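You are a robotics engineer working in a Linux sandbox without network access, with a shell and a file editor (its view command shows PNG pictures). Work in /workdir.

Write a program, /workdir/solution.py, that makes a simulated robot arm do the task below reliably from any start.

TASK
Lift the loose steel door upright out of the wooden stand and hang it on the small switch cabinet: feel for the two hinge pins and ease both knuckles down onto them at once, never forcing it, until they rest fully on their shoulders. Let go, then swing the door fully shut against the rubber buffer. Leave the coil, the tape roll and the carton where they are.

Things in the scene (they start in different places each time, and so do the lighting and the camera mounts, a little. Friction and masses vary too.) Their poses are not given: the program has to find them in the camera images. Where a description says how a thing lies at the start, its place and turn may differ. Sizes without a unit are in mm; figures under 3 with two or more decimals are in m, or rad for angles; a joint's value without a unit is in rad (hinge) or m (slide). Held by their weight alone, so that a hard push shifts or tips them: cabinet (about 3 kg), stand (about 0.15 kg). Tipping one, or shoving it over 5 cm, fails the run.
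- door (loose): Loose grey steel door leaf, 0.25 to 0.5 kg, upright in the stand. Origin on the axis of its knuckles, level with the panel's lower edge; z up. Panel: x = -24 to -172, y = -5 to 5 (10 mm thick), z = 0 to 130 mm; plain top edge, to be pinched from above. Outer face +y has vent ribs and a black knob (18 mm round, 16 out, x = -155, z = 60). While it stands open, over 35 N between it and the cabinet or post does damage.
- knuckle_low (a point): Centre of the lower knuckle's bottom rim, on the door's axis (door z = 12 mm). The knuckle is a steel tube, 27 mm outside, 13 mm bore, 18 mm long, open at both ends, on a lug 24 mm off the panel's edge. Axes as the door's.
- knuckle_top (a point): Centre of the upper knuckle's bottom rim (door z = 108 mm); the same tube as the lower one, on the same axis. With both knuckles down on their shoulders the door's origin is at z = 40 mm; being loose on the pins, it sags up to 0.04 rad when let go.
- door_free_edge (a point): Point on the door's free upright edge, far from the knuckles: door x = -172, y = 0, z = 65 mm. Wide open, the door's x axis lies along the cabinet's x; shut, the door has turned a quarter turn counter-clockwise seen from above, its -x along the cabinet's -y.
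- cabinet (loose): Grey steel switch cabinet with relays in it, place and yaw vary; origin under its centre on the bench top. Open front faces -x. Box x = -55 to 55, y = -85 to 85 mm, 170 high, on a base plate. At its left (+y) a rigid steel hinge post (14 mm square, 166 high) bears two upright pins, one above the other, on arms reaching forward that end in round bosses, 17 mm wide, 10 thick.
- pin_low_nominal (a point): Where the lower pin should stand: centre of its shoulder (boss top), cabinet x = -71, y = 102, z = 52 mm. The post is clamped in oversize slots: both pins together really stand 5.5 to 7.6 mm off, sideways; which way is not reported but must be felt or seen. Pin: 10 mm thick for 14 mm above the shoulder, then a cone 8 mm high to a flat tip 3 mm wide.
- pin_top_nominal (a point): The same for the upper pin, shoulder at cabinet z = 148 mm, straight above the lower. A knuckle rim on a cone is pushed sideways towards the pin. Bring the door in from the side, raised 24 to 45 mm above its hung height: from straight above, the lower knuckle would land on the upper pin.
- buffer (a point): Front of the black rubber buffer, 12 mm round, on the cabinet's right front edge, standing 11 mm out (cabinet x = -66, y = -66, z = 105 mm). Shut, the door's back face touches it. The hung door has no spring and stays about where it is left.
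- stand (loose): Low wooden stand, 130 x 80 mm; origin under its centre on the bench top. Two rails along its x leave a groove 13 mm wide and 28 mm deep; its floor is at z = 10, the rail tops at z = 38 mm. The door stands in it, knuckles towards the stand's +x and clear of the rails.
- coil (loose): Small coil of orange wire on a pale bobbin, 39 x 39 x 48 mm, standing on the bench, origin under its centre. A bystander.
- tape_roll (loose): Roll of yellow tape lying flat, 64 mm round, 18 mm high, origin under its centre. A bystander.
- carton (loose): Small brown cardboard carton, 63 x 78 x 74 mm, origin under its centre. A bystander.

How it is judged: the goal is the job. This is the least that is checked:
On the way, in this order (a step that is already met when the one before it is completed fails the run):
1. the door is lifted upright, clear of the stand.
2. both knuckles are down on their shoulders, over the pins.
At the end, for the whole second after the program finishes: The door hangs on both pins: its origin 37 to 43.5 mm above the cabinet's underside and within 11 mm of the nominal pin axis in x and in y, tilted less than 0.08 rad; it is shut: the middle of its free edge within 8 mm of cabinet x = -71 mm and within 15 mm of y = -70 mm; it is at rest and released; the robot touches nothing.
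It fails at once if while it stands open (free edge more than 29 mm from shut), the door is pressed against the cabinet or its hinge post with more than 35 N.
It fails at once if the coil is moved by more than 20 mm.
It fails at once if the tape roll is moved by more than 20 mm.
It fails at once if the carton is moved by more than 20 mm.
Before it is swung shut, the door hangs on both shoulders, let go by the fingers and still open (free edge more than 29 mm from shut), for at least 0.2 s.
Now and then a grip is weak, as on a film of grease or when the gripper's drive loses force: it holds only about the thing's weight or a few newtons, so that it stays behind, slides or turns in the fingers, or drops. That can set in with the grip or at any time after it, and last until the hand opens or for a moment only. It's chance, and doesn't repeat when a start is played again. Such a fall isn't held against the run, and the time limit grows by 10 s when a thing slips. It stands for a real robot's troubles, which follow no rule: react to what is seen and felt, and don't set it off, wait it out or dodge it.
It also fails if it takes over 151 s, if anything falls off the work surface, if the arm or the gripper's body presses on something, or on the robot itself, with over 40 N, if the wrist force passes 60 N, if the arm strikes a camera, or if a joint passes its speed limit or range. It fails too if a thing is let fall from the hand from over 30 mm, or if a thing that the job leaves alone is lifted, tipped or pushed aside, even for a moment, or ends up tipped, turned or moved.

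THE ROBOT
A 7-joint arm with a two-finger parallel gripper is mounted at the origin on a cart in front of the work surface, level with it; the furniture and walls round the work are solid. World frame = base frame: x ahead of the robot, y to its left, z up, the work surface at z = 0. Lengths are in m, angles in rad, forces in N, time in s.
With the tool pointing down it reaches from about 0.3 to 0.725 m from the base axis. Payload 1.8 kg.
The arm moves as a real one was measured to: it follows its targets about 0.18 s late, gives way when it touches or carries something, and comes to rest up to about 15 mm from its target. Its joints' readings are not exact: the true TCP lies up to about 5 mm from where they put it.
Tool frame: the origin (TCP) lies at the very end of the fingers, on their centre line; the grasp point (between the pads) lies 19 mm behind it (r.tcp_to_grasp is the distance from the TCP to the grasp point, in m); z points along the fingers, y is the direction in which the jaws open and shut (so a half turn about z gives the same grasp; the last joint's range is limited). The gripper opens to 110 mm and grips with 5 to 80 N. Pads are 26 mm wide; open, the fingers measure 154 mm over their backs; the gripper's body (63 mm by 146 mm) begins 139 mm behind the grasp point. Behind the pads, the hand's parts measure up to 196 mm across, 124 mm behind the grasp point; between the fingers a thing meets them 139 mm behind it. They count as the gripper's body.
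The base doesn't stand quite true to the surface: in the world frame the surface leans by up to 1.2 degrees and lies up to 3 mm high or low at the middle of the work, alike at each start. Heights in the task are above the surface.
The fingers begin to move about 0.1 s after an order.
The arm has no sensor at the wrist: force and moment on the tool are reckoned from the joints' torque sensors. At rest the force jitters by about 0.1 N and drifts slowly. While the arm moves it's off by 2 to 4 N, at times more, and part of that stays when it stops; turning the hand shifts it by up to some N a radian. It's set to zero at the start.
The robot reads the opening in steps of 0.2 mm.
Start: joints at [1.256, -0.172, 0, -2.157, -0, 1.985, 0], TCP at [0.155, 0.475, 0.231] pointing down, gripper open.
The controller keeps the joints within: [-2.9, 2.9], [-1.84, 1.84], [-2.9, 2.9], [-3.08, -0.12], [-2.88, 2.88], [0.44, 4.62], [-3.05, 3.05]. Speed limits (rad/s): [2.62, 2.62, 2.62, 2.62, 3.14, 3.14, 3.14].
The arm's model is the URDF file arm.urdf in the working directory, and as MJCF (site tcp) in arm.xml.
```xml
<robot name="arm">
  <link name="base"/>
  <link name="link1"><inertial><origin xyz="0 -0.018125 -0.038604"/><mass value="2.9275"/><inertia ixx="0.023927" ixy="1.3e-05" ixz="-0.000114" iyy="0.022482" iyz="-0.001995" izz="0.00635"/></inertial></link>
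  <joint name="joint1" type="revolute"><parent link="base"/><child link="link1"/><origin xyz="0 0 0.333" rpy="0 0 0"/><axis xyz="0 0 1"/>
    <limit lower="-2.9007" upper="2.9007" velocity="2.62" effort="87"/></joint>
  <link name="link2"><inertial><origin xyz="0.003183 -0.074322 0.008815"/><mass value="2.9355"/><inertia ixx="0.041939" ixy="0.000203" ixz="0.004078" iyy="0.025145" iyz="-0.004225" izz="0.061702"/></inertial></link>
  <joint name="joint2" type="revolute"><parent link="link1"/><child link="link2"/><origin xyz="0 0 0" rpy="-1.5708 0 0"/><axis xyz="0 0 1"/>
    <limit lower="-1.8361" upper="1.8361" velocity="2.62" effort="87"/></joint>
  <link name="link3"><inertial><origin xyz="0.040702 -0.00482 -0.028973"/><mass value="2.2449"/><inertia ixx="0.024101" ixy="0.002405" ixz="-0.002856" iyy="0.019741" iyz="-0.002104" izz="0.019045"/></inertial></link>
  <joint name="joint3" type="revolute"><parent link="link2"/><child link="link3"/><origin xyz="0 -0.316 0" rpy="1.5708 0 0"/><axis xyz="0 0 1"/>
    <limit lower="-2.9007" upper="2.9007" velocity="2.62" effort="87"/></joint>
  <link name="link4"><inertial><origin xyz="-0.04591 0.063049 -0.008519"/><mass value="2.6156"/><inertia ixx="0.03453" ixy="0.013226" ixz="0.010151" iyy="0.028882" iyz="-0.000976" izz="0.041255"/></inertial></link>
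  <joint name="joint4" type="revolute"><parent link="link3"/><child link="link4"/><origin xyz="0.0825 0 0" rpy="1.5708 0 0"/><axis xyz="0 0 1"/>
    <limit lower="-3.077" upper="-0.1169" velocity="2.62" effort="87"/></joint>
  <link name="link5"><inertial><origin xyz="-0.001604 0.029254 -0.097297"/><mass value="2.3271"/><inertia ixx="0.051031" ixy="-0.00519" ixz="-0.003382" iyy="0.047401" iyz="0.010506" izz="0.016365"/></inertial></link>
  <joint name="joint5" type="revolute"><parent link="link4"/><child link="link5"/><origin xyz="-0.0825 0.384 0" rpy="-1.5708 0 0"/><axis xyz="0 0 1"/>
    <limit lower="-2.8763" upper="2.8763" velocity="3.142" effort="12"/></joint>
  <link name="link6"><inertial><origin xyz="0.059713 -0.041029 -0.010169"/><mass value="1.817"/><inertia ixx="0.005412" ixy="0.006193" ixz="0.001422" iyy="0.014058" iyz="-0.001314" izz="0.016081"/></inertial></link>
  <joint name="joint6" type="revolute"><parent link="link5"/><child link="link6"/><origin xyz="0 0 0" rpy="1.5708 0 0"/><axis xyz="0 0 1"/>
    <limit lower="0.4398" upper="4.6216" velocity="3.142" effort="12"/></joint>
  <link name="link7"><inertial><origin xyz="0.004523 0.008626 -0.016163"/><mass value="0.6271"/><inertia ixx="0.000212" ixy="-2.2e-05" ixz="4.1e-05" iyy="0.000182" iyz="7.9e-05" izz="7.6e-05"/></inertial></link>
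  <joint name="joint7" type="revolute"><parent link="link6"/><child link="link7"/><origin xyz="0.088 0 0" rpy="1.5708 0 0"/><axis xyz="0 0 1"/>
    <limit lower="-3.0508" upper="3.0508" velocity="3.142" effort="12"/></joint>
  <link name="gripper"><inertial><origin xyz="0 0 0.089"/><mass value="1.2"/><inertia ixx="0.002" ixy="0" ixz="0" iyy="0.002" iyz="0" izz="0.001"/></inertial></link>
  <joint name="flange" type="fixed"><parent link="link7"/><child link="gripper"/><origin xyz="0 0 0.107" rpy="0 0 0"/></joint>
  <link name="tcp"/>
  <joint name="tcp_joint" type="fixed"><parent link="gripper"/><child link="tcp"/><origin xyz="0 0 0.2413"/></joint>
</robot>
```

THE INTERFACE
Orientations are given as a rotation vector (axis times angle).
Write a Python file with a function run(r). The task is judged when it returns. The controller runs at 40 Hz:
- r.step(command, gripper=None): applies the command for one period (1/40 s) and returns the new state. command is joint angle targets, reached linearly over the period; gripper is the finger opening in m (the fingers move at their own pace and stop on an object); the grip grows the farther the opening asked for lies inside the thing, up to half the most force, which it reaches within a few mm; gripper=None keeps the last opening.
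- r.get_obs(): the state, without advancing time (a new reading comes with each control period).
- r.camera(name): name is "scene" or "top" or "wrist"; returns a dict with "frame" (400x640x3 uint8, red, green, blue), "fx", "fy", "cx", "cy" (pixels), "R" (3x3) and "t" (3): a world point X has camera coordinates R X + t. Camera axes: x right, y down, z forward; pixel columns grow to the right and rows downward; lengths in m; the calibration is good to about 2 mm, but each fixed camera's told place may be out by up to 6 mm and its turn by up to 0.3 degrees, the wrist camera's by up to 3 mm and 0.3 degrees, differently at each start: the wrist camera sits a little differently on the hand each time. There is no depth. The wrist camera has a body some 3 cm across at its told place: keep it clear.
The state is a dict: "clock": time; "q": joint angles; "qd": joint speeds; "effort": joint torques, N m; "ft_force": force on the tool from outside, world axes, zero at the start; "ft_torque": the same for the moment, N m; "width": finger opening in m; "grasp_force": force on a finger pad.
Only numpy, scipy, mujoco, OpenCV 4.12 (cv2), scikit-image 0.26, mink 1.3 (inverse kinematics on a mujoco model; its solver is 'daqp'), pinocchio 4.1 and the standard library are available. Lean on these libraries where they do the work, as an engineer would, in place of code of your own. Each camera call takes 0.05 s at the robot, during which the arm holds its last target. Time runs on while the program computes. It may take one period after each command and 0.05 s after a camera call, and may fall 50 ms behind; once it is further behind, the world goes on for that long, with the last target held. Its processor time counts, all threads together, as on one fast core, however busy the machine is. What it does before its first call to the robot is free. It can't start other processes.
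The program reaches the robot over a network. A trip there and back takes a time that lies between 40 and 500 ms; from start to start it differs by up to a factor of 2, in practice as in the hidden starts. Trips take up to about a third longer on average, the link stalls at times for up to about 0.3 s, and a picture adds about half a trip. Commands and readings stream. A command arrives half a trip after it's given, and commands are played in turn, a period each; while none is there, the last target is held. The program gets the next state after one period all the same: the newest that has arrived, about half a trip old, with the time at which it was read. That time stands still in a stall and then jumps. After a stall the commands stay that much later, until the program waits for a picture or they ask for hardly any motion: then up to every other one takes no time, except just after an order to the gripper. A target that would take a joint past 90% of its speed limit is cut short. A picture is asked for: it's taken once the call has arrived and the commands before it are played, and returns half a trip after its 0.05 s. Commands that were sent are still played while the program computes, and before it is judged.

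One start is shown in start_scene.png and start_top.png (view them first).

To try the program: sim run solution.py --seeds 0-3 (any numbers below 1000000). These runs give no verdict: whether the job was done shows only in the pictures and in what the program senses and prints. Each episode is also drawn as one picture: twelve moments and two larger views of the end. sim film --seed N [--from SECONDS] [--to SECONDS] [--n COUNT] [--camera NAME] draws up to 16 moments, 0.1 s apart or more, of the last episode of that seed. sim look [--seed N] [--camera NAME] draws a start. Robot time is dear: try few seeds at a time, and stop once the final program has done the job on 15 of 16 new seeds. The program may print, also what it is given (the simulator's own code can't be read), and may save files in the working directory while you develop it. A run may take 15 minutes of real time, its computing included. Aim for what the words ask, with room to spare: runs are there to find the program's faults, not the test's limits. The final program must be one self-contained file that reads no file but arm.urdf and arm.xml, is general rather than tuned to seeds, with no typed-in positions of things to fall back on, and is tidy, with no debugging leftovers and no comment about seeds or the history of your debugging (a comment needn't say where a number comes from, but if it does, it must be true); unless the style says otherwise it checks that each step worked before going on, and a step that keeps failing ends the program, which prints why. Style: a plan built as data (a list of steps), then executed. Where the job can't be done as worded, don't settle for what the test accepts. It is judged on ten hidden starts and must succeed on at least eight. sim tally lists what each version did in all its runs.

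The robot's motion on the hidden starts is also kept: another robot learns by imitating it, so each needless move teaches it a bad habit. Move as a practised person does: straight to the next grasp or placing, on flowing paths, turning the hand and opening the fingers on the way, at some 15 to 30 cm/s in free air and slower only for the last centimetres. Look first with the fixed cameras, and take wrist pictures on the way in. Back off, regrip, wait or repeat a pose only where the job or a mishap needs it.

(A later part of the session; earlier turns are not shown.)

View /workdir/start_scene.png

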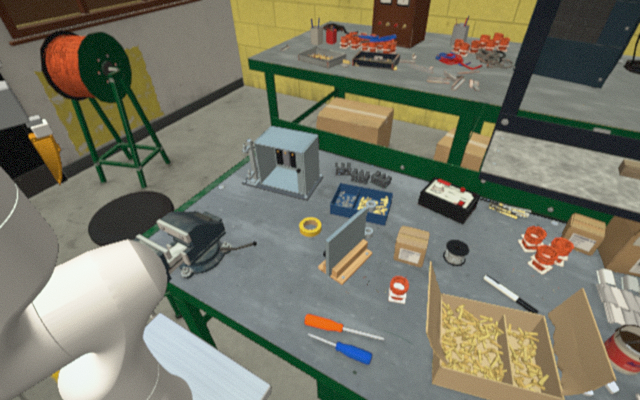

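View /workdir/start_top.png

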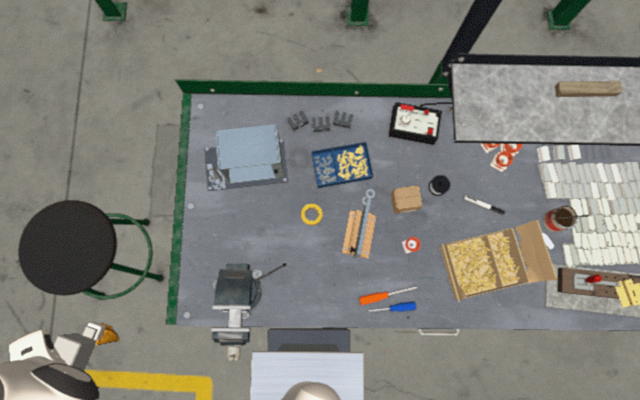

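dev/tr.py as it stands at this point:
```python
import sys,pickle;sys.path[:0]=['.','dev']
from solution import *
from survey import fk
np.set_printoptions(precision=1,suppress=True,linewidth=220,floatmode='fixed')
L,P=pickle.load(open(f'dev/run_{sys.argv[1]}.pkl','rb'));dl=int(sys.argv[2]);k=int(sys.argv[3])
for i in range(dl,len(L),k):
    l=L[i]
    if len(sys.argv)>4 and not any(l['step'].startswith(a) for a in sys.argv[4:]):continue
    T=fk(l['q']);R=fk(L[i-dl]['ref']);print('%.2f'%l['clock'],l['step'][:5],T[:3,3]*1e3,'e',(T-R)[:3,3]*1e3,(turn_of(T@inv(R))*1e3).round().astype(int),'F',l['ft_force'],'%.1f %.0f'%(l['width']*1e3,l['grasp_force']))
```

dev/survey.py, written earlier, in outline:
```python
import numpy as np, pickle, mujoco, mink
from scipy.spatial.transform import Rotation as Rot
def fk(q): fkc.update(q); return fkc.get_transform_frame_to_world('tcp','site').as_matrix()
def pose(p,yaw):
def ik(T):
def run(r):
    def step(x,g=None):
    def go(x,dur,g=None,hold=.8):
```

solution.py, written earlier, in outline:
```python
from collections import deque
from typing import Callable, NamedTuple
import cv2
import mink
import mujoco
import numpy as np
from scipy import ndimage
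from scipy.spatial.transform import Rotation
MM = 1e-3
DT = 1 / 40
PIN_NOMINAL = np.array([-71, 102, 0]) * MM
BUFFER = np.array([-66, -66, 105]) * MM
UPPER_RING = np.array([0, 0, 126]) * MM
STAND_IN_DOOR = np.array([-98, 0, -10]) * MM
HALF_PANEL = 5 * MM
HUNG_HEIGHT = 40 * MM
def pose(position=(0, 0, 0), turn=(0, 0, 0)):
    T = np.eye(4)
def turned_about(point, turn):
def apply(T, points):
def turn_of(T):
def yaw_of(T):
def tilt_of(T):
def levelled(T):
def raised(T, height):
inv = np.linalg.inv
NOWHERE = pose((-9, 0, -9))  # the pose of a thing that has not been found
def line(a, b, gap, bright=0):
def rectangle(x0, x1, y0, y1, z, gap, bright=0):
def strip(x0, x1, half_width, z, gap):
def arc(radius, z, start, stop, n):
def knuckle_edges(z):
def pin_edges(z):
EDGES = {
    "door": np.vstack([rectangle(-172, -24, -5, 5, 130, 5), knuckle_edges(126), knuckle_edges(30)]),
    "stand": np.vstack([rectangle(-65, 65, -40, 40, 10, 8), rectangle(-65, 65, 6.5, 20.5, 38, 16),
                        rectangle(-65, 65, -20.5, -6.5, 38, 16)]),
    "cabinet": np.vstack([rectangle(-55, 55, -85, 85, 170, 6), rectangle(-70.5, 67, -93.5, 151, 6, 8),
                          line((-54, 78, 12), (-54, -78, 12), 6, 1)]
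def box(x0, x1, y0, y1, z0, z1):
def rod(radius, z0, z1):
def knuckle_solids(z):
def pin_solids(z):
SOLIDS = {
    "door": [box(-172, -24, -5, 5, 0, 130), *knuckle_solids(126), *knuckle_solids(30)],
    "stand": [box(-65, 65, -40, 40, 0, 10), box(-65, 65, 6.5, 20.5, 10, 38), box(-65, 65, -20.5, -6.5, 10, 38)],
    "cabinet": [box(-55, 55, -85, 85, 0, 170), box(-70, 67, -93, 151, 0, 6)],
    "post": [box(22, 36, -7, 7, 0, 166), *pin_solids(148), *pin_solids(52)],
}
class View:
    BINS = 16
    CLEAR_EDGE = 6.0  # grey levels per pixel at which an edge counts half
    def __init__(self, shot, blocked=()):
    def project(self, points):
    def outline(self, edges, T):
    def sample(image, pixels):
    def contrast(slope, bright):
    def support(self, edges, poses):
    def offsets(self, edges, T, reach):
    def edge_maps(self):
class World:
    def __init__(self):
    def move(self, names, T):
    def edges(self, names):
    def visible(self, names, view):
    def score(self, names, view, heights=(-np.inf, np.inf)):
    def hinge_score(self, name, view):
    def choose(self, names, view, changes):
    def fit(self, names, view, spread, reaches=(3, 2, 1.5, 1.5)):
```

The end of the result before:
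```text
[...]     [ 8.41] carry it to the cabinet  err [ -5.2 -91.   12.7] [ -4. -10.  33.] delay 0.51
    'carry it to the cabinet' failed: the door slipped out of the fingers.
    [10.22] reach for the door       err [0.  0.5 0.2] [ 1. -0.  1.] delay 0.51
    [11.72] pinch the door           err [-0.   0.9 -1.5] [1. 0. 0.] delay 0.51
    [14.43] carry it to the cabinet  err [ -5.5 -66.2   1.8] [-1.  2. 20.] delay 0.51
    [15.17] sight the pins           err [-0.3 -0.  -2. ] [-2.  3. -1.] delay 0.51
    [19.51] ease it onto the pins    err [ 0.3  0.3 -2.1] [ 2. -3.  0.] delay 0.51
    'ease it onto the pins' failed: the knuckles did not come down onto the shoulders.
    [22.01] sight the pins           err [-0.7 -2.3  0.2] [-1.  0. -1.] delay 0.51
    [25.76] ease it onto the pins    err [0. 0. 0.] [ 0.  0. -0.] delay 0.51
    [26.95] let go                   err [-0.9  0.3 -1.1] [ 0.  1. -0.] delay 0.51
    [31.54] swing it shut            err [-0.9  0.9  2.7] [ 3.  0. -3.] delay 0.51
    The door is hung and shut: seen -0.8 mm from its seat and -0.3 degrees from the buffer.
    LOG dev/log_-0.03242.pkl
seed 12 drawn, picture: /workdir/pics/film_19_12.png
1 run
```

```bash
cd /workdir; python3 dev/tr.py 12 21 3 carry | head -20 | tail -13; cat > dev/t6.py <<'E'
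import sys,pickle,glob,types;sys.path[:0]=['.','dev']
from solution import *
from survey import fk
np.set_printoptions(precision=1,suppress=True,linewidth=220)
for f in sorted(glob.glob('dev/run_*.pkl')):
    for p in pickle.load(open(f,'rb'))[1]:
        if p['step'][:4] not in('sigh','ease'):continue
        j=Job.__new__(Job);j.world=World();j.poses=j.world.poses;j.poses.update(p['before']);T=fk(p['obs']['q']);j.arm=types.SimpleNamespace(tool=T);j.door_in_tool=p['dit']
        v=View(p,hand_hulls(T,p['obs']['width']));j.sight_held_door(v);d=inv(p['poses']['door'])@j.poses['door']
        print(f,p['step'][:4],(apply(d,UPPER_RING)-UPPER_RING)*1e3,turn_of(d)*1e3,'%.2f'%j.world.hinge_score('door',v),j.knuckle_offset()*1e3)
E
python3 dev/t6.py; md5sum solution.py; sim run solution.py --seeds 100-103
```

```text
7.56 carry [ 461.3 -217.2   95.7] e [-0.2  0.6 -1.4] [1 0 0] F [-0.4  1.2  1.7] 8.1 40
7.63 carry [ 461.4 -217.3   95.9] e [-0.1  0.5 -1.5] [1 0 0] F [-0.2  0.7 -1.8] 8.1 40
7.71 carry [ 461.4 -217.3   96.6] e [-0.1  0.5 -2.1] [ 1 -1  0] F [-0.6  0.7 -2.8] 8.4 33
7.78 carry [ 461.3 -217.3  100.3] e [-0.2  0.5 -2.1] [ 0 -1  0] F [-1.0  1.0 -4.3] 8.4 32
7.86 carry [ 461.3 -217.4  108.1] e [-0.1  0.3 -1.1] [ 0 -1  0] F [-1.0  0.3 -4.5] 8.1 32
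7.93 carry [ 461.4 -217.6  119.5] e [-0.0  0.1  0.5] [ 0 -1 -1] F [-0.7  0.4 -4.6] 7.5 32
8.01 carry [ 461.5 -217.7  133.3] e [ 0.1 -0.2  2.2] [-1 -2 -1] F [-0.7  0.4 -3.3] 5.0 32
8.08 carry [ 462.2 -218.0  148.7] e [ 0.8 -0.5  4.4] [-2 -4 -1] F [-2.2  1.0 -1.1] 1.1 0
8.16 carry [ 463.3 -217.8  164.8] e [ 1.9 -1.0  7.3] [-3 -8  0] F [-1.3  0.1 -0.4] 0.5 0
8.23 carry [ 464.2 -215.2  178.9] e [ 2.6 -0.9  9.6] [ -4 -11   3] F [-1.8  0.9 -0.0] 0.5 0
8.31 carry [ 465.0 -208.2  189.2] e [ 2.9 -0.5 10.7] [ -4 -13   3] F [-2.3 -1.8  1.2] 0.5 0
8.38 carry [ 466.5 -195.9  195.5] e [ 3.3  0.2 11.0] [ -3 -13   3] F [-1.2 -1.9  0.9] 0.5 0
11.75 carry [ 461.8 -218.0   93.7] e [-0.0  0.8 -1.5] [0 0 0] F [-1.5  1.4  2.7] 8.1 40
dev/run_0.pkl sigh [-0. -0.  0.] [ 0.  0. -0.] 0.75 [-26.7 -43.4  37.9]
dev/run_1.pkl sigh [ 0.  -0.  -0.1] [ 1.  -0.3  0.4] 0.71 [-26.8 -40.2  27.3]
dev/run_10.pkl sigh [-0. -0. -0.] [-0. -0.  0.] 0.77 [-33.7 -41.9  38. ]
dev/run_10.pkl sigh [-0.  0.  0.] [-0.  0. -0.] 0.74 [-26.8 -44.1  37.6]
dev/run_11.pkl sigh [-0.  0.  0.] [-0. -0.  0.] 0.80 [-24.  -42.8  -1.9]
dev/run_11.pkl sigh [ 0. -0.  0.] [ 0. -0.  0.] 0.77 [-29.8 -44.4  38.1]
dev/run_12.pkl sigh [-0. -0.  0.] [ 0. -0.  0.] 0.79 [-26.7 -42.8  37. ]
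dev/run_12.pkl ease [-0. -0.  0.] [ 0. -0.  0.] 0.77 [ 0.1 -0.6 18.3]
dev/run_12.pkl sigh [0. 0. 0.] [-0.  0. -0.] 0.79 [-26.6 -44.8  30. ]
dev/run_2.pkl sigh [ 0. -0. -0.] [0. 0. 0.] 0.74 [-27.2 -43.4  34.2]
dev/run_3.pkl sigh [0. 0. 0.] [ 0.  0. -0.] 0.78 [-26.9 -42.5  38.5]
dev/run_4.pkl sigh [-0. -0. -0.] [ 0. -0. -0.] 0.75 [-26.7 -42.6  36.8]
dev/run_5.pkl sigh [-0. -0.  0.] [-0. -0. -0.] 0.79 [-26.1 -43.4  35.5]
dev/run_6.pkl sigh [-0. -0.  0.] [ 0. -0.  0.] 0.78 [-27.6 -43.3  37.5]
dev/run_7.pkl sigh [-0. -0. -0.] [ 0. -0.  0.] 0.72 [-27.4 -41.9  39.4]
dev/run_8.pkl sigh [-0.  0.  0.] [-0.1  0.  -0. ] 0.77 [-25.5 -41.7  31.8]
dev/run_9.pkl sigh [-0.  0.  0.] [-0. -0. -0.] 0.76 [-27.4 -43.6  36.6]
dev/run_9.pkl ease [-0. -0. -0.] [-0. -0. -0.] 0.66 [ 1.3 -0.4 20.6]
dev/run_9.pkl sigh [-0. -0. -0.] [ 0. -0.  0.] 0.76 [-27.  -44.3  31.5]
dev/run_9.pkl sigh [-0.  0.  0.] [ 0.  0. -0.] 0.76 [-29.  -43.4  36.7]
0f2b1e8ce49a73c1d0b9d3dff4cea576  solution.py
seed 100: ran (20.65 s, 0.31 s of it while the program computed)
  peaks (forces smoothed over 0.04 s; joint_speed as a share of its limit): {'wrist_N': 5.92, 'joint_speed': 0.51}
  printed:
    The door is hung and shut: seen -0.7 mm from its seat and +0.8 degrees from the buffer.
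seed 101: ran (21.7 s, 0.33 s of it while the program computed)
  peaks (forces smoothed over 0.04 s; joint_speed as a share of its limit): {'wrist_N': 6.11, 'joint_speed': 0.51}
  printed:
    The door is hung and shut: seen -0.2 mm from its seat and -0.0 degrees from the buffer.
seed 102: ran (21.19 s, 0.28 s of it while the program computed)
  peaks (forces smoothed over 0.04 s; joint_speed as a share of its limit): {'wrist_N': 5.43, 'joint_speed': 0.51}
  printed:
    The door is hung and shut: seen -1.0 mm from its seat and -0.1 degrees from the buffer.
seed 103: ran (21.47 s, 0.27 s of it while the program computed)
  peaks (forces smoothed over 0.04 s; joint_speed as a share of its limit): {'wrist_N': 5.26, 'joint_speed': 0.51}
  printed:
    The door is hung and shut: seen -0.3 mm from its seat and -0.1 degrees from the buffer.
seed 100 drawn, picture: /workdir/pics/film_23_100.png
seed 101 drawn, picture: /workdir/pics/film_23_101.png
seed 102 drawn, picture: /workdir/pics/film_23_102.png
seed 103 drawn, picture: /workdir/pics/film_23_103.png
4 run
```

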